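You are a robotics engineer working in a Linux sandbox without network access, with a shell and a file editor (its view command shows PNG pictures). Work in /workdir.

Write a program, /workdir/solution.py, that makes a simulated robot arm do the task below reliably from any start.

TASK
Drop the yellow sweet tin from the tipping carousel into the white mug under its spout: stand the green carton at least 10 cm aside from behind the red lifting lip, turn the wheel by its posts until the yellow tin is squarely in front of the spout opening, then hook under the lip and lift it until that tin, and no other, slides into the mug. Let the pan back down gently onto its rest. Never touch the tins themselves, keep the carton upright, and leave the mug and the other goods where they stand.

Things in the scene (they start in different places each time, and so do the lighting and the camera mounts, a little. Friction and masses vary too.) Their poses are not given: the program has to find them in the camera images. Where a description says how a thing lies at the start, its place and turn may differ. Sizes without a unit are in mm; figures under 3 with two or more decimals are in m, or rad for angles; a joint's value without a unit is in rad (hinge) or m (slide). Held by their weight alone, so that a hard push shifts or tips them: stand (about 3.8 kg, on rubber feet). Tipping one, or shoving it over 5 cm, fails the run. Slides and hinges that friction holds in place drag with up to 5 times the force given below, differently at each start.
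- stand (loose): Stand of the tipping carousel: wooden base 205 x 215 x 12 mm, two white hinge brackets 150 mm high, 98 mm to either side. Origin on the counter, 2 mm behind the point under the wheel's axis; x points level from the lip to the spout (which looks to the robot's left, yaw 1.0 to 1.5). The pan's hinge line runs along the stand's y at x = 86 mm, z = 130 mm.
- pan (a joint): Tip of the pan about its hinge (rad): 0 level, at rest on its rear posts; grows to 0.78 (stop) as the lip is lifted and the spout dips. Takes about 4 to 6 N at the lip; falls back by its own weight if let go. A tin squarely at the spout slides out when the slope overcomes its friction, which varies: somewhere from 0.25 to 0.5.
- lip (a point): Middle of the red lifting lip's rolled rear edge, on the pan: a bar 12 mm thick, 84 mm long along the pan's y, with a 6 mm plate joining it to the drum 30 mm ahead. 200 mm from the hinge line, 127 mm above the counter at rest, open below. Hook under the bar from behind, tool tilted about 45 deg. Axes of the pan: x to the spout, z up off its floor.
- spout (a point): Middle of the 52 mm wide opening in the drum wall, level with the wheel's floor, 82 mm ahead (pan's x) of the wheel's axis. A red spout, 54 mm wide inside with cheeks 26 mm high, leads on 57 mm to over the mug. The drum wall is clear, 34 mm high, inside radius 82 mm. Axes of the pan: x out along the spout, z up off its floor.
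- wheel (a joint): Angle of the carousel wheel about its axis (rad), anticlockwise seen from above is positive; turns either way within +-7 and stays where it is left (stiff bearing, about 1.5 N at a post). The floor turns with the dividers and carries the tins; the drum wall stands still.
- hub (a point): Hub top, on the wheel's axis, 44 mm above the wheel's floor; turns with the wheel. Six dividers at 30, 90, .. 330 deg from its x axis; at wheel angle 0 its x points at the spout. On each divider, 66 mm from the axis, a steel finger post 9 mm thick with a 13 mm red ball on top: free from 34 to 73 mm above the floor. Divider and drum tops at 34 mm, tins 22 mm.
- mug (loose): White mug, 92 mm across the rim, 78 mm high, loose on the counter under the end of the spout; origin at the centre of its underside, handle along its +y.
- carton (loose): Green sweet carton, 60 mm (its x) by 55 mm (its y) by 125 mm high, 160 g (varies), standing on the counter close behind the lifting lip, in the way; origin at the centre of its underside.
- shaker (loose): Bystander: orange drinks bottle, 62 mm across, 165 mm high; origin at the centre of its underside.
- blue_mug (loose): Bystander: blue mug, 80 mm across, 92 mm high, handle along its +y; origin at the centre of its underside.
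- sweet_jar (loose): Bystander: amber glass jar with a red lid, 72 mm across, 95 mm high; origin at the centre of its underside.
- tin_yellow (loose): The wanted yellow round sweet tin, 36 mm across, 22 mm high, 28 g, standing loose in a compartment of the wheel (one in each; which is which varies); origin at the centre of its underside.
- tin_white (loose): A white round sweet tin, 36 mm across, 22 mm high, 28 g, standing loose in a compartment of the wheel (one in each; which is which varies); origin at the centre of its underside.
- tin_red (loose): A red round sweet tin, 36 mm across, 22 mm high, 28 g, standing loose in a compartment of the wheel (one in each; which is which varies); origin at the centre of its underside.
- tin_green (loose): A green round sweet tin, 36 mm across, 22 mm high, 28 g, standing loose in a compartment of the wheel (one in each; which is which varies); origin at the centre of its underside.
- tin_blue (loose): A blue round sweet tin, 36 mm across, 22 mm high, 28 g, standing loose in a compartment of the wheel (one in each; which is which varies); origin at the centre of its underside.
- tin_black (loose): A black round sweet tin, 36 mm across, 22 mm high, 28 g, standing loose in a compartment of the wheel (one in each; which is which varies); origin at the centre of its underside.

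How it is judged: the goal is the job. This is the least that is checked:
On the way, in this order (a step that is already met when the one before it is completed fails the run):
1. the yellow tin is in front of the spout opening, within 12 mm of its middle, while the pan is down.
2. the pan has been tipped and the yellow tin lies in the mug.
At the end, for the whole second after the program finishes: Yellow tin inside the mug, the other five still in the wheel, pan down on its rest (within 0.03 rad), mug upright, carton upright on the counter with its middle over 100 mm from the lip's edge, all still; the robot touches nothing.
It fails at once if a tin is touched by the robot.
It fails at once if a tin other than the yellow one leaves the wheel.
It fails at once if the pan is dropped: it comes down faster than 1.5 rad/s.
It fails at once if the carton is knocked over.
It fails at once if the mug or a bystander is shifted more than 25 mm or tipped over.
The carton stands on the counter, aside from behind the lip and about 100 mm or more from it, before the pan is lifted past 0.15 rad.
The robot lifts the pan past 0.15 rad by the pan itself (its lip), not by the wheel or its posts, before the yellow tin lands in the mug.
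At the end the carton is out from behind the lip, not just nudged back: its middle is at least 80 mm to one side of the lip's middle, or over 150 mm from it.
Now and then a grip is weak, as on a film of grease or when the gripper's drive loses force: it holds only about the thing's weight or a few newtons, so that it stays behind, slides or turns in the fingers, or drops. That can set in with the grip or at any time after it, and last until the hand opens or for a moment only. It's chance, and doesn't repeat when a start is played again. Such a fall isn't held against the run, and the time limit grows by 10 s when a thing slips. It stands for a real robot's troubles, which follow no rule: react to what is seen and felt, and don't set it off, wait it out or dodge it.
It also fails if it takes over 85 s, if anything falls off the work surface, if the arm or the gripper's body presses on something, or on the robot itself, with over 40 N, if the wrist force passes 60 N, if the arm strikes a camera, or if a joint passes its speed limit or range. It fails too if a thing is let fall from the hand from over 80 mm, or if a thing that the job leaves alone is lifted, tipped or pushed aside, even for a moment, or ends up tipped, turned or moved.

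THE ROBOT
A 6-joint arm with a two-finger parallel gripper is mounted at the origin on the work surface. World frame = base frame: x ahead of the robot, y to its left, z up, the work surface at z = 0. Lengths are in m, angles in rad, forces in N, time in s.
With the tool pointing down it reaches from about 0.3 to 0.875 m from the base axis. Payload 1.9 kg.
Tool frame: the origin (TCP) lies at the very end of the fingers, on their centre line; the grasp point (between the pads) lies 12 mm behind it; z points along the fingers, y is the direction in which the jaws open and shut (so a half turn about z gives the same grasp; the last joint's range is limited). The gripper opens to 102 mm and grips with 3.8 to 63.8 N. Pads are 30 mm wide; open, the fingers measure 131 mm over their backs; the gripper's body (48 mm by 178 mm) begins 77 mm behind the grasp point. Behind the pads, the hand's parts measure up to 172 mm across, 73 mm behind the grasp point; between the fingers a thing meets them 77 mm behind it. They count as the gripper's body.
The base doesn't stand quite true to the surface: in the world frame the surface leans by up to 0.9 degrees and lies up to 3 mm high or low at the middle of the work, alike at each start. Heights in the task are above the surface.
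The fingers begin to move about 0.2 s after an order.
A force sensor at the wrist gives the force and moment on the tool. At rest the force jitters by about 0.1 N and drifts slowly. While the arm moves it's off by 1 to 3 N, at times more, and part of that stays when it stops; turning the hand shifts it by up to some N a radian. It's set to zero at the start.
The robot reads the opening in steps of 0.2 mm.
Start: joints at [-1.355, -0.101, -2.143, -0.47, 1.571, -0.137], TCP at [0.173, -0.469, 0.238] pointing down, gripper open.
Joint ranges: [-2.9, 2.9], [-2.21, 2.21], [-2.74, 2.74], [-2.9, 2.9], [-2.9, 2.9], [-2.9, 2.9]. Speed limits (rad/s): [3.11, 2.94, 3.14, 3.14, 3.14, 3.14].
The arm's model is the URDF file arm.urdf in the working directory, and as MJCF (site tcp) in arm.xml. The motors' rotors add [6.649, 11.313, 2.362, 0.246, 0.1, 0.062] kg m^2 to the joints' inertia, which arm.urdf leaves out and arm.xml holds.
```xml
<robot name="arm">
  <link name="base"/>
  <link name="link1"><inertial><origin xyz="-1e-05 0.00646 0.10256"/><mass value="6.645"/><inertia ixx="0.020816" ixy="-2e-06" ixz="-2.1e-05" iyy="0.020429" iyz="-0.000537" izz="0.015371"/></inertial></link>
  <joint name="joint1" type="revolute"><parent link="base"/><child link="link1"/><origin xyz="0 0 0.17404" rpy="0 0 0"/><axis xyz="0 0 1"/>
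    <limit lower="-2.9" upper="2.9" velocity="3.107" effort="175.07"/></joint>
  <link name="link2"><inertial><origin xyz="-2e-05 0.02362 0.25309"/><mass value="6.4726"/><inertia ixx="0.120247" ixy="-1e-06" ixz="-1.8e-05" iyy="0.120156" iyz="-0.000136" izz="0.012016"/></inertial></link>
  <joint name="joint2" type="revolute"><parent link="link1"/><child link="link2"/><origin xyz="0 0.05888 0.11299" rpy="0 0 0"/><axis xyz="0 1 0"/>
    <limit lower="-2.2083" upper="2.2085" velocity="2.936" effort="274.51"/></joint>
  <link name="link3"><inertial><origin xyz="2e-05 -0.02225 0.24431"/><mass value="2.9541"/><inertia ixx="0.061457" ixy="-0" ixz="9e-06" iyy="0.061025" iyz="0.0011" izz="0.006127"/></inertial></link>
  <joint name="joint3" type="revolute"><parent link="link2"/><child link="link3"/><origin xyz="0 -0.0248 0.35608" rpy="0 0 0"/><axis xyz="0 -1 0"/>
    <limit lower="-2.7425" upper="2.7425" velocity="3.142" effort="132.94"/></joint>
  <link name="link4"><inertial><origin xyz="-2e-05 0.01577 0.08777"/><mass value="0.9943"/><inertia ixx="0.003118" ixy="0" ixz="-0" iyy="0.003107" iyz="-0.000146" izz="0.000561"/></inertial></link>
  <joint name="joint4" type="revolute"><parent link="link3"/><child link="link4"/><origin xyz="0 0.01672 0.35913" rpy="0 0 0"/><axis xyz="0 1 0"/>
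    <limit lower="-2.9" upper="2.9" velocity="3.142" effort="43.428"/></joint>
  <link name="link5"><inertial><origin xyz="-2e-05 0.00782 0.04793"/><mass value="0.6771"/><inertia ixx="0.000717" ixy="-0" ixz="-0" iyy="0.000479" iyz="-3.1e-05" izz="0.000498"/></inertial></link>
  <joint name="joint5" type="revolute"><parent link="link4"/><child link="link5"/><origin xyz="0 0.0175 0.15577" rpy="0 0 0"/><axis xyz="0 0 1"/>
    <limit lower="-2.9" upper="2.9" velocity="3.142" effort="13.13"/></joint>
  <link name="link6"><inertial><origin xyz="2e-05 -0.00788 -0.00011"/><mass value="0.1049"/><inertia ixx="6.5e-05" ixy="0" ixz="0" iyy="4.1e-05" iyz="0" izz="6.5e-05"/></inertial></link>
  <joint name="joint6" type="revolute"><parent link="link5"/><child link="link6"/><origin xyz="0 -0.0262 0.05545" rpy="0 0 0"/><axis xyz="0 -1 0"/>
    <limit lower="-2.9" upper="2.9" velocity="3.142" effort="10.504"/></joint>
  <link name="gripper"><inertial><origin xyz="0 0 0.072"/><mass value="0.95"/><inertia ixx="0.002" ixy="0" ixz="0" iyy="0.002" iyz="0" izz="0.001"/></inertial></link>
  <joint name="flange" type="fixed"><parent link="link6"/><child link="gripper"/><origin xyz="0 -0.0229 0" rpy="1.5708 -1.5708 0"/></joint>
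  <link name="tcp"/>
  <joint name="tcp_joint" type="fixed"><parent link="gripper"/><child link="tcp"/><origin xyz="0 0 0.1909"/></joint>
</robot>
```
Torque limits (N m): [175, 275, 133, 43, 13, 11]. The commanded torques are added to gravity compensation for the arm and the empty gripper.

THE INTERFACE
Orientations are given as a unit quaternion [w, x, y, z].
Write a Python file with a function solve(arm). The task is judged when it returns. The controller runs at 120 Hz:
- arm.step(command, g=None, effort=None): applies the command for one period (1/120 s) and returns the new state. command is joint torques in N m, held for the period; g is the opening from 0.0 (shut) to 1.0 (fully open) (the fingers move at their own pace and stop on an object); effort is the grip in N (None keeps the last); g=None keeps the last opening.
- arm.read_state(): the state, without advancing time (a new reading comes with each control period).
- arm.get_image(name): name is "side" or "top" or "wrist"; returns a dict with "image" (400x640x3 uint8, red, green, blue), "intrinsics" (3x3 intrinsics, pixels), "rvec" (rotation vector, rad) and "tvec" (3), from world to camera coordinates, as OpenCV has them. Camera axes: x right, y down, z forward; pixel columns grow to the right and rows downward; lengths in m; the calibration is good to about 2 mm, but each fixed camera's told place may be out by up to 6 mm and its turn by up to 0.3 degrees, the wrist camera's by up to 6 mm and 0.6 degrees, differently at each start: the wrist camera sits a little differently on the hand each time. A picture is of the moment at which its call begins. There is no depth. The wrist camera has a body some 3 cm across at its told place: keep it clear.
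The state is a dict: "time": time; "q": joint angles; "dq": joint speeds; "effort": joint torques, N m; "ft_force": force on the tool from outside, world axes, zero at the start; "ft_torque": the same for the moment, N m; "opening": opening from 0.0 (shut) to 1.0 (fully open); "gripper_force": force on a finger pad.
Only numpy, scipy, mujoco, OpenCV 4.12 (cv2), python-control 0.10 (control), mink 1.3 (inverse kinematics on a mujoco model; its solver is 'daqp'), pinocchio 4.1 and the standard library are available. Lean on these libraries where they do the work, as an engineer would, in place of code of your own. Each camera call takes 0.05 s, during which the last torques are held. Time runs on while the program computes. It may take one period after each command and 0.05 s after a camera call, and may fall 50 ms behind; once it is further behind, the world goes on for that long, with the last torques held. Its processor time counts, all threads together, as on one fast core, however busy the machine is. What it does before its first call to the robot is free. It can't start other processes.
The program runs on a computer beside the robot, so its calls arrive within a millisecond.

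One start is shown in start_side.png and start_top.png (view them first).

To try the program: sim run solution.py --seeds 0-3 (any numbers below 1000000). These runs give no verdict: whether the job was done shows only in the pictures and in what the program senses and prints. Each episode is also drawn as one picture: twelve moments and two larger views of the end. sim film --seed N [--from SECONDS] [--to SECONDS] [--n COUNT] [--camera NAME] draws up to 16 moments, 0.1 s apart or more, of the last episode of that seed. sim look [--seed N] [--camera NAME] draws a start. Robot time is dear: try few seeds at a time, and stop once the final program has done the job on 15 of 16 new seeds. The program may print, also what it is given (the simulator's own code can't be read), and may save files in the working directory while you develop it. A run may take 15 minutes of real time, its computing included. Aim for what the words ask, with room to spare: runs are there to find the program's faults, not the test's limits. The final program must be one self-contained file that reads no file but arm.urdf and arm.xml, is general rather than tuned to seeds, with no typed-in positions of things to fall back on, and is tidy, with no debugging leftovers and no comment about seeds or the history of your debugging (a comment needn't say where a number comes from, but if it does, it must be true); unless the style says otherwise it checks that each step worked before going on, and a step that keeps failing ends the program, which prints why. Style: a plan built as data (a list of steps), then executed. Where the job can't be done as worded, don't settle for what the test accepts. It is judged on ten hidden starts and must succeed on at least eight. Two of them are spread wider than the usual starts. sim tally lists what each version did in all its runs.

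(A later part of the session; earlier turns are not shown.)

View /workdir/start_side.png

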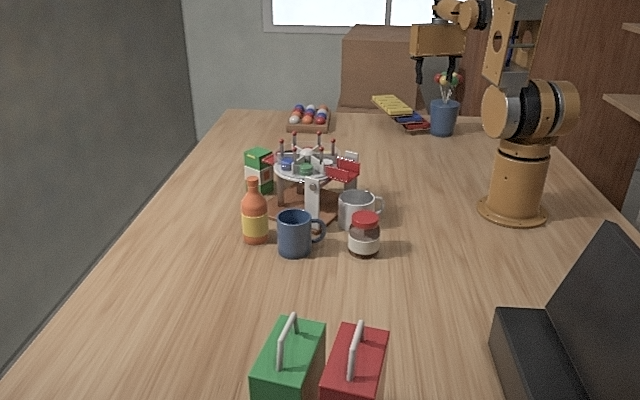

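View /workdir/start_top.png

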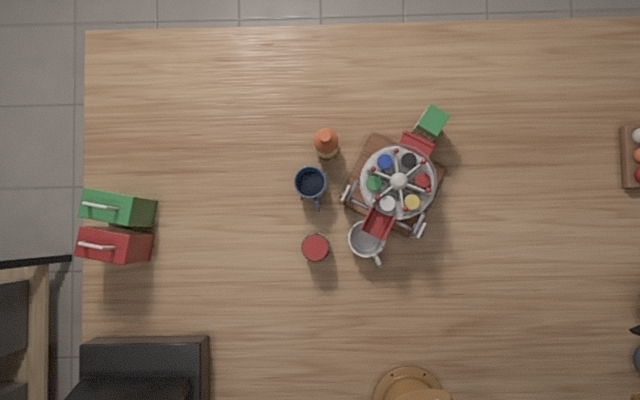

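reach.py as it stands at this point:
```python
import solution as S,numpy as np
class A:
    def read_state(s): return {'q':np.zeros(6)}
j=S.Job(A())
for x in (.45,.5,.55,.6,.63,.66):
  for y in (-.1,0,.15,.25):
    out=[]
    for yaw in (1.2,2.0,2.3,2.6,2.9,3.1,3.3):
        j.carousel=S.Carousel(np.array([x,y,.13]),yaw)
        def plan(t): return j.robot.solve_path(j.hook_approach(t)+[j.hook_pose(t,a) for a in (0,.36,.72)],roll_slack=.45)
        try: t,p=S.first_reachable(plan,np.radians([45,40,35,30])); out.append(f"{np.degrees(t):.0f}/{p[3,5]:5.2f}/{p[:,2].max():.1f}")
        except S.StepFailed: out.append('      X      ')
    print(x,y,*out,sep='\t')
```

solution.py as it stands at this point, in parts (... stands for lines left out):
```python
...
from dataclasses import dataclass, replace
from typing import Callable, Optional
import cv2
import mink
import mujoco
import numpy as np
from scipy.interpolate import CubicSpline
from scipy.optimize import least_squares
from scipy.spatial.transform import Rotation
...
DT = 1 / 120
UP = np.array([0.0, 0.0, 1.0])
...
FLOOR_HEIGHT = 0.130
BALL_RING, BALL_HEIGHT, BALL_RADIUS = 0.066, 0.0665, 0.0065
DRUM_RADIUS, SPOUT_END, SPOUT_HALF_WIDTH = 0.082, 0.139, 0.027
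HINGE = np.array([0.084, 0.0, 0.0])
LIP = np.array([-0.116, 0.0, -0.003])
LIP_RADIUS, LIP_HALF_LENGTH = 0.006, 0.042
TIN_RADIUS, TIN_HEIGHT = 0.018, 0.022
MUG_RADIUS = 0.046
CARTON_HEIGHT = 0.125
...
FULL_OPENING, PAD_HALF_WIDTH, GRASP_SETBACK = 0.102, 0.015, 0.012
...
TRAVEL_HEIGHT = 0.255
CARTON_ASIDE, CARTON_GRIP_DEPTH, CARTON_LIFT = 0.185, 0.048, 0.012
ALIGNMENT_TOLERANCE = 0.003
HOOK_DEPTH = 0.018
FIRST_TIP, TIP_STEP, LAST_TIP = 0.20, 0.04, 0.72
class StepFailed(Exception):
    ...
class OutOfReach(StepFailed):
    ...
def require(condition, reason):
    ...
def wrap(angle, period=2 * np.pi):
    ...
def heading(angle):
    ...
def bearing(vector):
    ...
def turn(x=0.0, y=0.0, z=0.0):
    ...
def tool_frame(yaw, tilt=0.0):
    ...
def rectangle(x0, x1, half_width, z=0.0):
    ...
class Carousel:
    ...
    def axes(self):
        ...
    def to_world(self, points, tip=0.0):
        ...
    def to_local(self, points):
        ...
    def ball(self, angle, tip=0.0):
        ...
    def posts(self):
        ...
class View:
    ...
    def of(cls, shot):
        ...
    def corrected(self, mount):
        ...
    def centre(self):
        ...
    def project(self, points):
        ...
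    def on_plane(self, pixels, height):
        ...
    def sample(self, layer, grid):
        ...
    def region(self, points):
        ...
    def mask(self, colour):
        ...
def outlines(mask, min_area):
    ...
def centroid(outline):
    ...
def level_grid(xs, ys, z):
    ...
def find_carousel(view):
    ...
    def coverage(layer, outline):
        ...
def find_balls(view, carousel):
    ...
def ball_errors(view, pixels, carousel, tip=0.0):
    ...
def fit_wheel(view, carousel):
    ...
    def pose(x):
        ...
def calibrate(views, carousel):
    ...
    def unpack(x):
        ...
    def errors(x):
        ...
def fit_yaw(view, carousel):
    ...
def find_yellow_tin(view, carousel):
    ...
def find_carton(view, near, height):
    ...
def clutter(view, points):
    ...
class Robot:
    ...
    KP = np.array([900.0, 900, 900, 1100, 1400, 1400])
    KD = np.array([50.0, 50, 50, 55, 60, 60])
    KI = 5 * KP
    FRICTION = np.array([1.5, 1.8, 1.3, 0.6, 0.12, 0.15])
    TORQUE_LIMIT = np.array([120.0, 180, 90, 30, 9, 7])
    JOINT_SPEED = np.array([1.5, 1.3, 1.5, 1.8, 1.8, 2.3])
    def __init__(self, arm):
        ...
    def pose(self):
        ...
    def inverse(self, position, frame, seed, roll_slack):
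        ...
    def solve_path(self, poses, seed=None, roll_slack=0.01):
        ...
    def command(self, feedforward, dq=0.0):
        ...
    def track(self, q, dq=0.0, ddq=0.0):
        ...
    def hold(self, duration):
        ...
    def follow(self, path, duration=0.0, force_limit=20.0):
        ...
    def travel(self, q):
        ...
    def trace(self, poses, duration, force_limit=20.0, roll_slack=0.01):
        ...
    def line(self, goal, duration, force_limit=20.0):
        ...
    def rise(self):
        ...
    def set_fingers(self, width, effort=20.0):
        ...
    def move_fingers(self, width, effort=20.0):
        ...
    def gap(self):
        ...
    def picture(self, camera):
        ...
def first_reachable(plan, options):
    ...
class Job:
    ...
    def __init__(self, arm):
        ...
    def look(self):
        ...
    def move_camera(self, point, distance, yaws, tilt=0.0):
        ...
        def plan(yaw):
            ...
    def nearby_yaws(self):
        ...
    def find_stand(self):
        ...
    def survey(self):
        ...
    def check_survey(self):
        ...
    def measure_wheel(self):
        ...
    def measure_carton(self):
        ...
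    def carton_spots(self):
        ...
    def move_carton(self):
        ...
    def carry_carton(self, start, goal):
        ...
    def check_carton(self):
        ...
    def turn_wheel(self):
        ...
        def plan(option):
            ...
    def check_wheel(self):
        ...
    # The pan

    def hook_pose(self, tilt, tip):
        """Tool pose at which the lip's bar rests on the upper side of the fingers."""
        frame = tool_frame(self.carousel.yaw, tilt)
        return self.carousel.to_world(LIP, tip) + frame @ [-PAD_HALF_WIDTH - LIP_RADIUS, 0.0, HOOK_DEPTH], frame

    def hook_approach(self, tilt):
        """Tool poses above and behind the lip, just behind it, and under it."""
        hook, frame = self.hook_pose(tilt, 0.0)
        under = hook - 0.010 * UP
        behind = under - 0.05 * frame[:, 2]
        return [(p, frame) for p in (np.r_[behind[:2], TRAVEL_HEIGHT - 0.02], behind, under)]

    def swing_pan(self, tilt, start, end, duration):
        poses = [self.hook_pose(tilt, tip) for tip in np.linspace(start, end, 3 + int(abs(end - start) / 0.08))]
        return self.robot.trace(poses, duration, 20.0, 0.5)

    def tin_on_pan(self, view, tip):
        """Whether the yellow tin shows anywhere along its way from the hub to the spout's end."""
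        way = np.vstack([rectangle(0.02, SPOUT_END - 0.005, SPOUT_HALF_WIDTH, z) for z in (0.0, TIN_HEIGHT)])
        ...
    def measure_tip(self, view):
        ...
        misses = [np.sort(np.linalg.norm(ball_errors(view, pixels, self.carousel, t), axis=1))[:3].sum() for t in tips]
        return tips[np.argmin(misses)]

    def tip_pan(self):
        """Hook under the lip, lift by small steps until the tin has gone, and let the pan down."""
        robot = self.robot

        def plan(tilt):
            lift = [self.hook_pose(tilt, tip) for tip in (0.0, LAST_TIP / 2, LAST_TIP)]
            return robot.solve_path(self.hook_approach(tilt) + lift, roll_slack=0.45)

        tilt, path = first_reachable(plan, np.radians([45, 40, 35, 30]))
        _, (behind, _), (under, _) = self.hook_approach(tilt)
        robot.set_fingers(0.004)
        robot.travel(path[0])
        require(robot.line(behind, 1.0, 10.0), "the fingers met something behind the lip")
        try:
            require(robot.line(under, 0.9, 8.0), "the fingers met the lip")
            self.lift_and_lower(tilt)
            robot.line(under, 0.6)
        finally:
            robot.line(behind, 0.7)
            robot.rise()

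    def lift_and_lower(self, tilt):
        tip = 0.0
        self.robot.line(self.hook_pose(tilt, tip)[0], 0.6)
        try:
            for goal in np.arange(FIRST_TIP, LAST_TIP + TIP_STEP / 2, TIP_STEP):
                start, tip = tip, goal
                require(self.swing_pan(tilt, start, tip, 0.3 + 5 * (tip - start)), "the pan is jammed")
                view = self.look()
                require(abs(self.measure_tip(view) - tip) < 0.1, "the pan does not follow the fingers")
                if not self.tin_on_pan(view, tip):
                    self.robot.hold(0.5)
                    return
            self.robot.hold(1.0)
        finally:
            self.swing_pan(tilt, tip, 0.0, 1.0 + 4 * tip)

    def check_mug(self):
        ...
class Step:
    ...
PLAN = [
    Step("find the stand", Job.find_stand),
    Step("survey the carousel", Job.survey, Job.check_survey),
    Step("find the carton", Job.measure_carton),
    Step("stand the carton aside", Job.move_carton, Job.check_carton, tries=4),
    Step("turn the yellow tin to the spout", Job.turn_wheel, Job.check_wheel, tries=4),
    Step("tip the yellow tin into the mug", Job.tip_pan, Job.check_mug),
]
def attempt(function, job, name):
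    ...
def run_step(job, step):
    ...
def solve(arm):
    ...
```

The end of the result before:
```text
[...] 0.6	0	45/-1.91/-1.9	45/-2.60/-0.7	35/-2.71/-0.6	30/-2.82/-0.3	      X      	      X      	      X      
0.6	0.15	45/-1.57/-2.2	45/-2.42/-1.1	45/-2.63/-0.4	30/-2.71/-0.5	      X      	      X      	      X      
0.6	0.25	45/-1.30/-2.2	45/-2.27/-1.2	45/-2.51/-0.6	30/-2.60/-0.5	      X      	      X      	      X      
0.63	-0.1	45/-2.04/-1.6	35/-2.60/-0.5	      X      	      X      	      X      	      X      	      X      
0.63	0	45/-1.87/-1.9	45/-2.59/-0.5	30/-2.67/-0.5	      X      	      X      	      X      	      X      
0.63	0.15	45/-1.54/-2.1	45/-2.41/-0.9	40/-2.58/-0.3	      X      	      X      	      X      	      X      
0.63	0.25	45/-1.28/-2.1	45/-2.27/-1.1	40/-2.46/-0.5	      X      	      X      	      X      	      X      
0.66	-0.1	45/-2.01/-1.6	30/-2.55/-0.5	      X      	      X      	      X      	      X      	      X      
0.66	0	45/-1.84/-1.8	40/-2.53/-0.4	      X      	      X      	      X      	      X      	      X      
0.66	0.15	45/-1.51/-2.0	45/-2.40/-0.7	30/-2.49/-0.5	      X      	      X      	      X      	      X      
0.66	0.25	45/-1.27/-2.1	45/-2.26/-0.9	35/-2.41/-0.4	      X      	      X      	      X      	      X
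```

```bash
cd /workdir; python3 - <<'E'
s=open('solution.py').read()
a=s.index("    def hook_approach"); b=s.index("    def swing_pan")
s=s[:a]+'''    def hook_approach(self, tilt):
        """Tool poses down behind the lip, tilting on the way, and the place just clear under the bar."""
        hook, frame = self.hook_pose(tilt, 0.0)
        under = hook - 0.007 * frame[:, 0]
        behind = np.r_[self.carousel.to_world(LIP - [0.038, 0.0, 0.0])[:2], under[2]]
        points = np.linspace(np.r_[behind[:2], TRAVEL_HEIGHT], behind, 8)
        return [(p, tool_frame(self.carousel.yaw, t)) for p, t in zip(points, np.linspace(tilt / 3, tilt, 8))], under

'''+s[b:]
a=s.index("        def plan(tilt):"); b=s.index("    def lift_and_lower")
s=s[:a]+'''        def plan(tilt):
            lift = [self.hook_pose(tilt, tip) for tip in np.linspace(0.0, LAST_TIP, 4)]
            return robot.solve_path(self.hook_approach(tilt)[0] + lift, roll_slack=0.5)

        tilt, path = first_reachable(plan, np.radians([45, 40, 35, 30, 25, 20]))
        descent, under = self.hook_approach(tilt)
        robot.set_fingers(0.004)
        robot.travel(path[0])
        require(robot.trace(descent, 1.5, 12.0, 0.5), "the fingers met something behind the lip")
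        try:
            require(robot.line(under, 0.8, 8.0), "the fingers met the lip")
            self.lift_and_lower(tilt)
            robot.line(under, 0.5)
        finally:
            robot.line(descent[-1][0], 0.6)
            robot.trace(descent[::-1], 1.2, roll_slack=0.5)

'''+s[b:]
open('solution.py','w').write(s)
E
sed -i 's/j.hook_approach(t)+/j.hook_approach(t)[0]+/; s/\[45,40,35,30\]/[45,40,35,30,25,20]/; s/(0,.36,.72)\],roll_slack=.45/(0,.24,.48,.72)],roll_slack=.5/' reach.py; python3 reach.py
cat solution.py dbg_tail.py > dbg.py; sim run dbg.py --seeds 0
```

```text
0.45	-0.1	45/-2.17/-2.1	45/-2.70/-1.4	45/-2.82/-1.1	45/-2.82/-1.0	45/ 2.82/-0.9	45/ 2.82/-0.9	45/ 2.82/-1.0
0.45	0	45/-2.02/-2.3	45/-2.58/-1.6	45/-2.76/-1.3	45/-2.82/-1.1	45/-2.82/-1.0	45/ 2.82/-1.0	45/ 2.82/-1.0
0.45	0.15	      X      	45/-2.34/-1.8	45/-2.54/-1.5	45/-2.73/-1.2	45/-2.82/-1.0	45/-2.82/-0.9	45/-2.82/-0.8
0.45	0.25	      X      	45/-2.16/-1.9	45/-2.39/-1.6	45/-2.59/-1.3	45/-2.78/-0.9	45/-2.82/-0.7	45/-2.82/-0.6
0.5	-0.1	45/-2.09/-2.0	45/-2.66/-1.2	45/-2.82/-0.9	45/-2.82/-0.6	45/ 2.82/-0.5	45/ 2.82/-0.5	45/ 2.82/-0.7
0.5	0	45/-1.93/-2.2	45/-2.54/-1.4	45/-2.73/-1.1	45/-2.82/-0.8	45/-2.82/-0.7	45/ 2.82/-0.6	45/ 2.82/-0.6
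0.5	0.15	45/-1.61/-2.3	45/-2.32/-1.7	45/-2.53/-1.3	45/-2.72/-1.0	45/-2.82/-0.7	45/-2.82/-0.5	45/ 2.82/-0.4
0.5	0.25	45/-1.34/-2.3	45/-2.15/-1.8	45/-2.39/-1.4	45/-2.60/-1.0	45/-2.79/-0.6	40/-2.82/-0.6	40/-2.82/-0.3
0.55	-0.1	45/-2.02/-1.9	45/-2.62/-0.9	45/-2.82/-0.5	40/-2.82/-0.4	35/ 2.82/-0.6	35/ 2.82/-0.6	40/ 2.82/-0.4
0.55	0	45/-1.87/-2.1	45/-2.51/-1.2	45/-2.71/-0.8	45/-2.82/-0.4	40/-2.82/-0.4	40/ 2.82/-0.3	40/ 2.82/-0.4
0.55	0.15	45/-1.56/-2.2	45/-2.30/-1.5	45/-2.52/-1.1	45/-2.72/-0.6	40/-2.82/-0.4	35/-2.82/-0.6	35/ 2.82/-0.5
0.55	0.25	45/-1.32/-2.2	45/-2.15/-1.6	45/-2.38/-1.2	45/-2.60/-0.7	35/-2.77/-0.6	30/-2.82/-0.6	30/-2.82/-0.5
0.6	-0.1	45/-1.96/-1.8	45/-2.59/-0.6	35/-2.76/-0.6	30/-2.82/-0.5	30/ 2.82/-0.3	30/ 2.82/-0.3	30/ 2.82/-0.5
0.6	0	45/-1.81/-2.0	45/-2.48/-1.0	45/-2.69/-0.4	35/-2.82/-0.5	30/-2.82/-0.5	30/ 2.82/-0.4	30/ 2.82/-0.5
0.6	0.15	45/-1.52/-2.1	45/-2.28/-1.3	45/-2.51/-0.8	40/-2.70/-0.4	30/-2.82/-0.5	25/-2.82/-0.6	25/ 2.82/-0.5
0.6	0.25	45/-1.30/-2.1	45/-2.14/-1.4	45/-2.38/-0.9	40/-2.58/-0.4	30/-2.77/-0.3	25/-2.82/-0.4	20/-2.82/-0.5
0.63	-0.1	45/-1.92/-1.7	45/-2.57/-0.3	30/-2.74/-0.5	25/-2.82/-0.5	20/ 2.82/-0.6	20/ 2.82/-0.6	25/ 2.82/-0.4
0.63	0	45/-1.77/-1.9	45/-2.46/-0.8	40/-2.66/-0.4	30/-2.82/-0.4	25/-2.82/-0.5	25/ 2.82/-0.4	25/ 2.82/-0.4
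0.63	0.15	45/-1.50/-2.0	45/-2.28/-1.1	45/-2.50/-0.5	30/-2.67/-0.6	25/-2.82/-0.5	20/-2.82/-0.6	20/ 2.82/-0.5
0.63	0.25	45/-1.29/-2.0	45/-2.14/-1.2	45/-2.38/-0.6	30/-2.55/-0.6	20/-2.75/-0.6	20/-2.82/-0.3	      X      
0.66	-0.1	45/-1.89/-1.6	35/-2.52/-0.6	25/-2.71/-0.5	20/-2.82/-0.4	      X      	      X      	20/ 2.82/-0.4
0.66	0	45/-1.75/-1.8	45/-2.45/-0.6	30/-2.61/-0.6	25/-2.82/-0.4	20/-2.82/-0.4	20/ 2.82/-0.4	20/ 2.82/-0.4
0.66	0.15	45/-1.48/-1.9	45/-2.27/-1.0	40/-2.48/-0.4	25/-2.65/-0.5	20/-2.82/-0.4	      X      	      X      
0.66	0.25	45/-1.29/-1.9	45/-2.13/-1.1	40/-2.36/-0.5	25/-2.54/-0.5	      X      	      X      	      X      
seed 0: ran (54.33 s, 0.06 s of it while the program computed)
  peaks (forces smoothed over 0.04 s; joint_speed as a share of its limit): {'wrist_N': 17.88, 'joint_speed': 0.73}
  printed:
      [0.3] find_stand True Fmax 0.4 [ 0.555 -0.005  0.13 ] 2.356194490192345
      [7.2] survey True Fmax 4.3 [ 0.5509 -0.0071  0.1304] 2.3080033498053862 [0.0044 0.0036] [-0.0003 -0.003  -0.0017  0.0024  0.0035 -0.0005] [ 0.027  -0.0486  0.0218]
      [7.2] check_survey True Fmax 0.0
      [8.7] measure_carton True Fmax 2.0 [-0.1678  0.0056 -0.005 ] -0.1594834264189382
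      [18.5] move_carton True Fmax 23.4
      [19.6] check_carton True Fmax 1.2 [-0.177   0.1846 -0.0049]
      [26.3] turn_wheel True Fmax 9.3
      [27.1] check_wheel True Fmax 1.0 [ 0.551  -0.0072  0.1304] 2.3066415406497143 [0.0556 0.0007 0.0217]
      [38.9] tip_pan True Fmax 21.1
    tip the yellow tin into the mug: the yellow tin is still on the pan
      [40.4] check_mug False Fmax 2.4
      [51.2] tip_pan True Fmax 18.1
    tip the yellow tin into the mug: the yellow tin is still on the pan
      [52.7] check_mug False Fmax 2.0
    Stopped: could not tip the yellow tin into the mug in 2 tries.
      tips [0.19, 0.19]
      tag 551_-7
seed 0 drawn, picture: /workdir/pics/film_3_0.png
1 run
```

View /workdir/pics/film_3_0.png

```bash
cd /workdir; cat > show.py <<'E'
import sys,pickle,cv2,numpy as np,solution as S
import matplotlib
E
cat > show.py <<'E'
import sys,pickle,cv2,numpy as np,solution as S
sh,L=pickle.load(open(f'data/r_{sys.argv[1]}.pkl','rb'))
t0,t1=(float(sys.argv[2]),float(sys.argv[3])) if len(sys.argv)>2 else (0,999)
I=[]
for t,n,d,c,m in sh:
    if not t0<=t<=t1: continue
    v=S.View.of(d); o=v.image[...,::-1].copy()
    for col,bgr in [('red',(255,255,0)),('green',(255,0,255)),('yellow',(255,0,0))]: cv2.drawContours(o,S.outlines(v.mask(col),10),-1,bgr,1)
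    cv2.putText(o,f'{t:.1f}',(5,390),0,.8,(255,255,255),2); I.append(o)
I=I[-15:]
while len(I)%3: I.append(I[0]*0)
cv2.imwrite('m.png',np.vstack([np.hstack(I[i:i+3]) for i in range(0,len(I),3)]))
E
cat > forces.py <<'E'
import sys,pickle,numpy as np
np.set_printoptions(precision=1,suppress=True,linewidth=200)
sh,L=pickle.load(open(f'data/r_{sys.argv[1]}.pkl','rb'))
for l in L[(L[:,0]>float(sys.argv[2]))&(L[:,0]<float(sys.argv[3]))][::int(sys.argv[4])]: print(f'{l[0]:.2f}',l[13:16],f'{l[16]*102:.1f} {l[17]:.1f}',(l[7:13]-l[1:7])*1000)
E
python3 show.py 551_-7 0 41; python3 forces.py 551_-7 10 39 24
```

View /workdir/m.png

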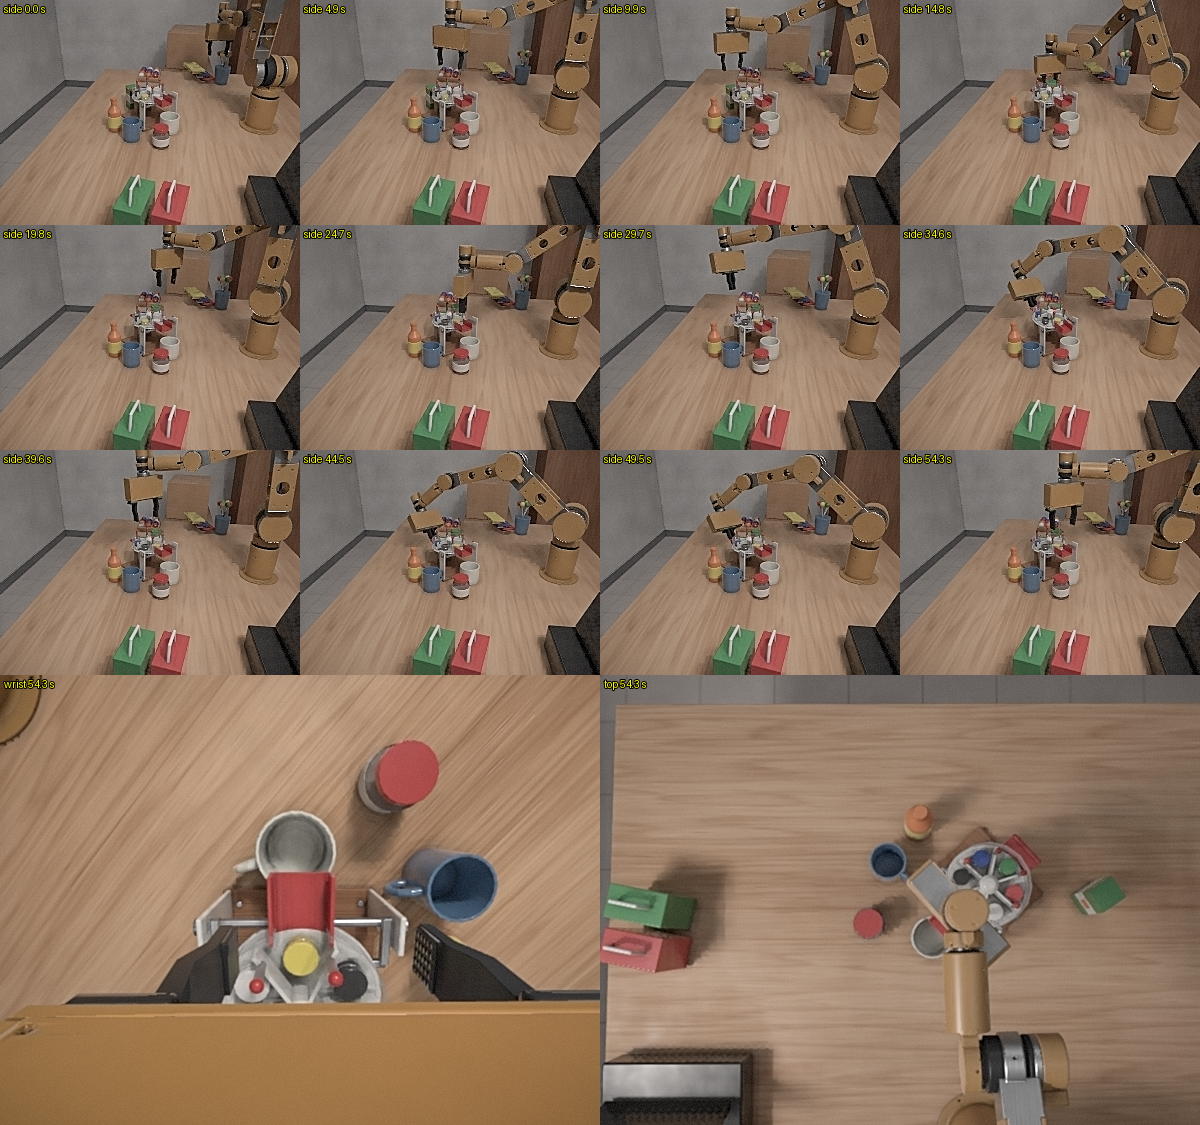

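```text
10.01 [-0.8  0.6 -0. ] 81.9 0.0 [ 0.  -1.2  1.   2.5 -0.   0.3]
10.21 [-1.   0.5  0.1] 81.9 0.0 [ 0.  -2.4  1.7  3.9 -0.   0.3]
10.41 [-1.1  0.4  0.1] 81.9 0.0 [-0.1 -3.   1.3  4.2 -0.1  0.3]
10.61 [-0.2 -0.5 -0.4] 81.9 0.0 [ 0.  -2.5  0.6  3.2 -0.   0.3]
10.81 [-0.6 -0.3 -0.2] 81.9 0.0 [ 0.  -1.   0.1  1.3 -0.1  0. ]
11.01 [-0.3  0.2 -0.1] 81.9 0.0 [ 0.   0.1 -0.3 -0.3 -0.  -0. ]
11.21 [-0.5  0.2 -0.4] 81.9 0.0 [ 0.  -0.  -0.1 -0.3 -0.  -0. ]
11.41 [-0.3 -2.8 -1.2] 54.9 29.2 [ 0.  -0.  -0.1 -0.2 -0.  -0.1]
11.61 [-0.5  0.3  0.1] 54.9 29.9 [-0.  -0.1 -0.  -0.3 -0.2 -0. ]
11.86 [-0.6  0.2 -1.6] 54.9 29.9 [ 0.  -0.2  0.2  0.2 -0.1 -0. ]
12.06 [-0.4  0.3 -1.8] 54.9 29.9 [ 0.   0.4  0.8  0.6 -0.1 -0.1]
12.26 [-0.5  0.5 -1.3] 54.9 29.9 [ 0.   0.5  0.3 -0.1 -0.1 -0. ]
12.46 [-0.5  0.3 -1.3] 54.9 29.9 [ 0.  -0.1  0.1  0.7 -0.1 -0. ]
12.66 [-0.2  0.3 -1.2] 54.9 29.9 [ 0.  -0.1  0.1  0.7 -0.1 -0.1]
12.91 [ 0.1  0.5 -1.6] 54.9 29.9 [ 0.9  0.9  0.7 -1.5 -0.1 -0.4]
13.11 [-0.3  0.5 -1.4] 54.9 29.9 [ 1.7  1.3  2.1  0.2 -0.1  1.3]
13.31 [-0.9 -0.5 -1.5] 54.9 29.9 [ 0.7  0.6  1.   0.3 -0.1  0.7]
13.51 [-0.5  0.4 -1.3] 54.9 29.9 [-0.1 -0.  -0.2 -0.5 -0.1 -0.3]
13.76 [-0.1  0.7 -1.3] 54.9 29.9 [ 0.1  0.2  0.1 -0.5 -0.1 -0.3]
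13.96 [-0.9  0.4 -0.7] 54.9 29.9 [ 1.6  1.   1.9  1.3 -0.1  1.7]
14.16 [-0.7  0.2 -1.3] 54.9 29.9 [ 1.7  0.9  1.6  0.8 -0.1  1.7]
14.36 [-0.8 -0.3 -1.4] 54.9 29.9 [ 0.2  0.1  0.3 -0.1 -0.1  0.3]
14.56 [-0.3  0.  -1.2] 54.9 29.9 [-0.   0.  -0.1 -0.4 -0.1 -0.2]
14.81 [ 0.3  1.  -1. ] 54.9 29.9 [ 0.9  0.5  0.9  0.7 -0.1  1.2]
15.01 [-0.7 -0.2 -1.6] 54.9 29.9 [ 2.   0.9  1.6  0.9 -0.1  2.1]
15.21 [-1.  -0.6 -1.3] 54.9 29.9 [1.2 0.5 0.8 0.4 0.1 1.3]
15.41 [-0.4  0.1 -1.5] 54.9 29.9 [-0.1 -0.1 -0.2 -0.5  0.1 -0.2]
15.66 [-0.3  0.  -1.7] 54.9 29.9 [-0.  -0.  -0.2 -0.6  0.  -0.2]
15.86 [-0.4  0.2 -1.5] 54.9 29.9 [-0.   0.1  0.   0.6  0.1 -0.3]
16.06 [-0.2  0.1 -1.4] 54.9 29.9 [-0.  -0.4  0.1  0.9  0.1 -0.2]
16.26 [-0.4  0.1 -1.3] 54.9 29.9 [ 0.1 -0.5  0.1  0.7  0.1 -0.2]
16.46 [-0.3  0.1 -1.2] 54.9 29.9 [ 0.  -0.5  0.   1.7 -0.   0. ]
16.66 [-0.4  0.2 -1.5] 55.1 19.9 [-0.1 -0.1  0.1  1.2  0.   0. ]
16.86 [-0.4  0.1 -0. ] 65.2 0.0 [ 0.  -0.   0.1  0.5  0.   0. ]
17.06 [-0.4  0.2  0.1] 85.7 0.0 [ 0.   0.1  0.   0.5 -0.   0. ]
17.26 [-0.3  0.1 -0. ] 85.9 0.0 [ 0.   0.1  0.   0.  -0.   0. ]
17.46 [-0.5  0.2 -1.2] 85.9 0.0 [ 0.   2.3 -0.  -3.1  0.   0. ]
17.66 [-0.8  1.  -0.4] 85.9 0.0 [ 0.   4.4 -1.1 -5.5  0.   0. ]
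17.86 [-0.1  0.6 -0.2] 85.9 0.0 [ 0.   4.2 -2.4 -6.5  0.   0. ]
18.06 [-0.7  0.2  0.5] 85.9 0.0 [ 0.   2.4 -2.4 -4.9 -0.   0. ]
18.26 [-0.5 -0.1  0.7] 85.9 0.0 [ 0.   0.6 -1.  -1.9  0.   0.1]
18.46 [-0.5  0.  -0. ] 85.9 0.0 [-0.  -0.1  0.2  0.   0.   0. ]
18.66 [ 0.2 -0.2 -0.5] 85.9 0.0 [ 0.3  1.2  0.8  0.2 -0.   1.8]
18.86 [-0.2  0.8 -0.1] 85.9 0.0 [-0.1  3.2  2.9 -0.   0.   2.6]
19.06 [-1.   0.1  0.4] 85.9 0.0 [-0.1  2.9  2.7 -0.1  0.1  2.3]
19.26 [-1.4  0.4 -0.1] 85.9 0.0 [0.  0.7 0.8 0.4 0.2 0.7]
19.46 [-0.8  0.  -0.1] 85.9 0.0 [ 0.1 -0.1 -0.   0.4  0.1 -0.2]
19.71 [-1.2 -0.8  0.1] 85.9 0.0 [-0.8  0.1  0.1  0.2  0.2 -0.6]
19.91 [-1.2 -1.5 -0.1] 67.5 0.0 [-4.3  0.   0.4 -1.5  0.2 -7.3]
20.11 [ 0.8 -1.6 -0. ] 36.7 0.0 [ -6.9  -0.3  -0.2  -0.7   0.2 -12.3]
20.31 [ 0.5  1.4 -0.5] 35.9 0.0 [ -6.6  -0.2  -0.2   0.    0.2 -11.8]
20.51 [-0.4  1.2 -0.1] 35.9 0.0 [-3.5 -0.2 -0.1 -0.2  0.1 -6.6]
20.71 [ 0.2  0.7 -0.3] 35.9 0.0 [-0.3  0.1  0.1 -0.6  0.2 -0.9]
20.91 [0.  0.1 0. ] 35.9 0.0 [-0.1  0.1  0.  -0.2 -0.  -0.3]
21.11 [0.  0.  0.1] 35.9 0.0 [-0.1  0.  -0.  -0.1  0.  -0.3]
21.31 [-0.1  0.1  0.2] 35.9 0.0 [-0.  -0.2 -0.3  0.5 -0.  -0.3]
21.51 [-0.1  0.4  0.2] 35.9 0.0 [-0.1 -1.3  1.2  3.2 -0.  -0.3]
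21.71 [-0.1  0.  -0.3] 35.9 0.0 [-0.  -2.   1.7  3.8 -0.  -0.3]
21.91 [0.1 0.1 0.2] 35.9 0.0 [-0.1 -1.3  1.   2.3  0.  -0.3]
22.11 [ 0.1  0.1 -0.2] 35.9 0.0 [-0.1  0.  -0.1  0.   0.  -0.3]
22.31 [0.  0.1 0. ] 35.9 0.0 [-0.1  0.1 -0.1 -0.1 -0.  -0.3]
22.51 [0.  0.3 0.1] 15.2 0.0 [-0.1  0.  -0.2 -0.1  0.   0. ]
22.71 [ 1.5  0.3 -0.2] 11.8 12.0 [-0.1 -0.1 -0.1 -0.1 -0.1 -0. ]
22.91 [ 6.1  0.8 -2.1] 11.8 12.0 [-0.1 -0.2 -0.   0.8 -0.3  2. ]
23.11 [ 6.1  1.1 -2.3] 11.8 12.0 [ 0.2  0.4  0.6  0.8 -0.5  3.3]
23.31 [ 5.9  1.4 -2.1] 11.8 12.0 [ 0.4  0.9  1.   0.5 -0.7  5.4]
23.51 [ 6.   2.2 -2. ] 11.8 12.0 [ 0.5  1.1  1.1  0.3 -0.7  7.5]
23.71 [ 4.8  2.3 -0.4] 11.8 12.0 [ 0.7  1.2  1.   0.1 -0.8  8.5]
23.91 [4.5 3.3 0.7] 11.8 12.0 [ 0.8  0.9  0.8  0.1 -1.4  8.4]
24.11 [2.  5.4 1.9] 11.8 12.0 [ 0.7  0.6  0.7  0.4 -1.7  7.1]
24.31 [-1.   5.2  3.4] 11.8 12.0 [ 0.4  0.4  0.5  0.7 -1.8  4.8]
24.51 [-3.6  5.8  4.7] 11.8 12.0 [ 0.3  0.1  0.2  0.3 -1.9  2.3]
24.71 [-4.5  6.3  5.1] 11.8 12.0 [-0.1 -0.1 -0.1 -0.1 -0.9  0.5]
24.91 [-4.5  6.4  5.2] 11.6 20.0 [-0.1  0.  -0.1 -0.2 -0.4 -0.1]
25.11 [-1.7 -0.5 -0.3] 18.1 0.0 [ 0.2  0.   0.1 -0.3  5.1 -0.1]
25.31 [-1.6 -0.3  0.2] 35.7 0.0 [ 0.4 -0.   0.3 -0.5  5.7 -0.1]
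25.51 [-1.4 -0.6  0. ] 35.9 0.0 [ 0.4 -0.   0.3 -0.5  1.6 -0.1]
25.71 [-2.1 -0.3 -0.8] 35.9 0.0 [ 0.2  2.  -1.2 -3.6  0.4 -0.1]
25.91 [-1.4 -0.2  0.5] 35.9 0.0 [ 0.1  2.4 -2.4 -4.7  0.1 -0.1]
26.11 [-1.3 -0.7  1.1] 35.9 0.0 [-0.   0.9 -1.  -2.   0.1 -0.1]
26.31 [-1.6 -0.5 -0.2] 35.9 0.0 [ 0.  -0.1  0.2  0.1  0.  -0.1]
26.51 [-1.5 -0.2 -0.2] 35.9 0.0 [ 0.1  0.3 -0.1 -0.4  0.1  1.4]
26.71 [-1.7 -0.4 -0.1] 75.8 0.0 [ 0.5  0.4 -0.3 -0.8  0.   1. ]
26.91 [-1.7 -0.4 -0.1] 101.5 0.0 [ 0.1  0.   0.1  0.3  0.  -0.1]
27.11 [-1.6 -0.3 -0. ] 102.1 0.0 [-0.1 -0.1  0.2  0.5  0.  -0.5]
27.36 [-1.9 -0.2 -0.1] 102.1 0.0 [ 0.1 -0.1 -0.6 -0.6 -0.2  2. ]
27.56 [-2.  -0.4 -0.3] 67.1 0.0 [ 0.5 -1.3 -1.8 -1.3 -0.6  5.6]
27.76 [-2.3  0.   0.5] 10.6 0.0 [ 0.7 -2.6 -3.3 -1.7 -0.6 10.7]
27.96 [-1.9 -1.3 -0.3] 4.2 0.0 [ 1.  -3.6 -4.5 -2.4 -0.7 15.2]
28.16 [-1.5 -1.8 -0.1] 4.0 0.0 [ 1.3 -4.4 -5.5 -2.7 -0.8 18.2]
28.36 [-2.2 -2.2  0.6] 4.0 0.0 [ 1.2 -4.5 -5.8 -2.9 -0.8 18.9]
28.56 [-1.4 -3.5 -0.5] 4.0 0.0 [ 1.1 -4.  -5.2 -2.6 -0.8 17.2]
28.76 [-0.8 -3.3 -0. ] 4.0 0.0 [ 0.9 -3.1 -4.  -2.  -0.6 13.3]
28.96 [-0.1 -2.9 -0.1] 4.0 0.0 [ 0.5 -1.9 -2.5 -1.3 -0.4  8.4]
29.16 [ 0.6 -3.7 -0.2] 4.0 0.0 [ 0.2 -0.7 -1.  -0.6  0.   3.4]
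29.36 [ 0.  -3.4 -0.2] 4.0 0.0 [-0.1  0.   0.1  0.5  0.4  0.3]
29.56 [-0.2 -2.8 -0.1] 4.0 0.0 [ 0.  -0.1 -0.   0.1 -0.2 -0.2]
29.76 [-0.4 -2.3  0.6] 4.0 0.0 [ 0.4 -1.8 -1.5 -2.  -1.2  1. ]
29.96 [ 0.  -2.3 -0.4] 4.0 0.0 [ 0.6 -3.6 -3.  -3.3 -1.8  1.3]
30.16 [-0.3 -3.1 -0.1] 4.0 0.0 [ 0.8 -5.2 -4.7 -4.6 -1.9  1.7]
30.36 [-0.1 -3.2 -1.6] 4.0 0.0 [ 0.6 -5.5 -5.7 -5.  -1.7  1.8]
30.56 [-0.5 -3.4 -1.1] 4.0 0.0 [ 0.3 -4.2 -4.7 -4.  -0.9  1.2]
30.76 [-0.5 -2.8 -1.4] 4.0 0.0 [ 0.1 -1.7 -2.1 -1.7 -0.4  0.5]
30.96 [-0.5 -3.  -0.7] 4.0 0.0 [-0.1  0.   0.   0.1  0.4 -0.6]
31.16 [-0.2 -2.9 -0.9] 4.0 0.0 [ 0.2  0.2  0.5 -0.7 -0.2 -0.1]
31.36 [-0.3 -2.9 -1. ] 4.0 0.0 [-0.2  1.7  3.1  1.2 -0.5  0.4]
31.56 [-0.5 -2.7 -0.7] 4.0 0.0 [-0.3  1.4  2.4  1.1 -0.2 -0. ]
31.76 [-0.5 -2.4 -0.8] 4.0 0.0 [0.1 0.1 0.2 0.1 0.3 0.8]
31.96 [-0.2 -2.7 -1. ] 4.0 0.0 [ 0.   0.  -0.1 -0.3  0.1  0.6]
32.16 [-0.3 -2.7 -0.6] 4.0 0.0 [-0.   0.6  0.6 -0.4 -0.1 -0.2]
32.36 [-0.3 -2.8 -0.8] 4.0 0.0 [-0.   0.3  0.3 -0.2  0.   0. ]
32.56 [-0.1 -2.9 -1.6] 4.0 0.3 [ 0.  -0.  -0.2 -0.2  0.1  0.2]
32.76 [ 0.3 -3.9 -7. ] 4.0 2.6 [-0.   0.   1.   2.4  0.4 -0.1]
32.96 [ 2.  -5.3 -7.2] 4.0 3.2 [ 0.   0.4 -0.1  1.   0.5 -0.8]
33.16 [ 4.7 -6.  -6.9] 4.0 4.0 [ 0.1  0.5 -0.5  0.8  0.6 -0.7]
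33.36 [ 6.8 -9.  -5.4] 4.0 5.0 [ 0.1  0.5 -0.7  1.3  1.1 -0.2]
33.56 [  9.3 -11.7  -4.9] 4.0 6.0 [ 0.1  0.2 -0.4  1.9  0.9  0.3]
33.76 [ 10.5 -13.4  -4.6] 4.0 6.7 [ 0.1 -0.1 -0.   2.6  0.9  0.1]
33.96 [ 11.8 -14.9  -4.1] 4.0 7.2 [ 0.1 -0.  -0.1  2.3  0.8  0.1]
34.21 [ 11.6 -15.3  -4.1] 4.0 7.3 [-0.  -0.  -0.3  0.8  0.4  0.1]
34.41 [ 11.9 -15.3  -4.2] 4.0 7.3 [-0.  -0.  -0.3  0.   0.1 -0.1]
34.61 [ 11.6 -14.9  -4.1] 4.0 7.1 [-0.   0.  -0.3 -0.3  0.1 -0.2]
34.81 [ 10.2 -13.1  -3.1] 4.0 5.9 [-0.1  0.1  0.1 -1.8 -0.5 -0.2]
35.01 [  7.3 -12.3  -3.9] 4.0 5.2 [-0.3 -0.1  0.3 -2.5 -0.9 -0.4]
35.21 [ 4.8 -9.3 -4.3] 4.0 4.2 [-0.2 -0.3  0.6 -2.  -1.  -0.8]
35.41 [ 2.1 -6.2 -5.1] 4.0 2.9 [-0.1 -0.4  0.6 -1.9 -1.2 -0.6]
35.61 [-0.3 -3.8 -5.3] 4.0 1.8 [-0.1 -0.4  0.6 -1.8 -1.1 -0.1]
35.81 [ 0.3 -3.1 -5.6] 4.0 1.9 [-0.1 -0.3  0.4 -0.3 -0.5 -0.1]
36.01 [ 0.3 -3.2 -5.2] 4.0 1.9 [ 0.  -0.1  0.2  0.1 -0.3 -0.1]
36.21 [ 0.6 -3.5 -4.2] 4.0 1.6 [ 0.1  0.1 -0.2 -0.5 -0.3 -0.2]
36.41 [ 0.9 -3.3 -2.7] 4.0 1.1 [ 0.1  0.1 -0.4 -0.9 -0.3  0.2]
36.61 [-0.5 -2.6 -1.1] 4.0 0.0 [-0.  -0.6 -0.  -0.2 -0.8  0.7]
36.81 [-0.2 -3.  -1. ] 4.0 0.0 [ 0.1 -0.3 -0.1  0.9 -0.3  0.2]
37.01 [-0.5 -2.4 -0.9] 4.0 0.0 [-0.   0.   0.3  1.1 -0.2 -0. ]
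37.21 [-0.4 -3.2 -1. ] 4.0 0.0 [ 0.6 -2.3 -4.  -1.7  0.7  1.2]
37.41 [ 0.2 -3.  -0.8] 4.0 0.0 [ 0.4 -1.7 -3.2 -1.5  0.3  0.4]
37.61 [-0.5 -2.9 -0.9] 4.0 0.0 [-0.1  0.1  0.   0.  -0.2 -0.6]
37.81 [-0.5 -2.8 -1.5] 4.0 0.0 [0.2 1.9 2.  1.1 0.5 0.6]
38.01 [-0.3 -2.5 -1.1] 4.0 0.0 [-0.4  5.9  6.3  4.9  1.5 -1.3]
38.21 [ 0.3 -3.3 -0.4] 4.0 0.0 [-0.8  7.   6.4  6.   2.2 -2.1]
38.41 [-0.2 -3.5  0.2] 4.0 0.0 [-0.9  5.   4.3  4.7  2.2 -1.8]
38.61 [-0.7 -2.6  0.1] 4.0 0.0 [-0.4  2.1  1.7  2.2  1.1 -0.7]
38.81 [-0.2 -3.1 -0.4] 4.0 0.0 [ 0.1  0.   0.1 -0.  -0.2  0.4]
```

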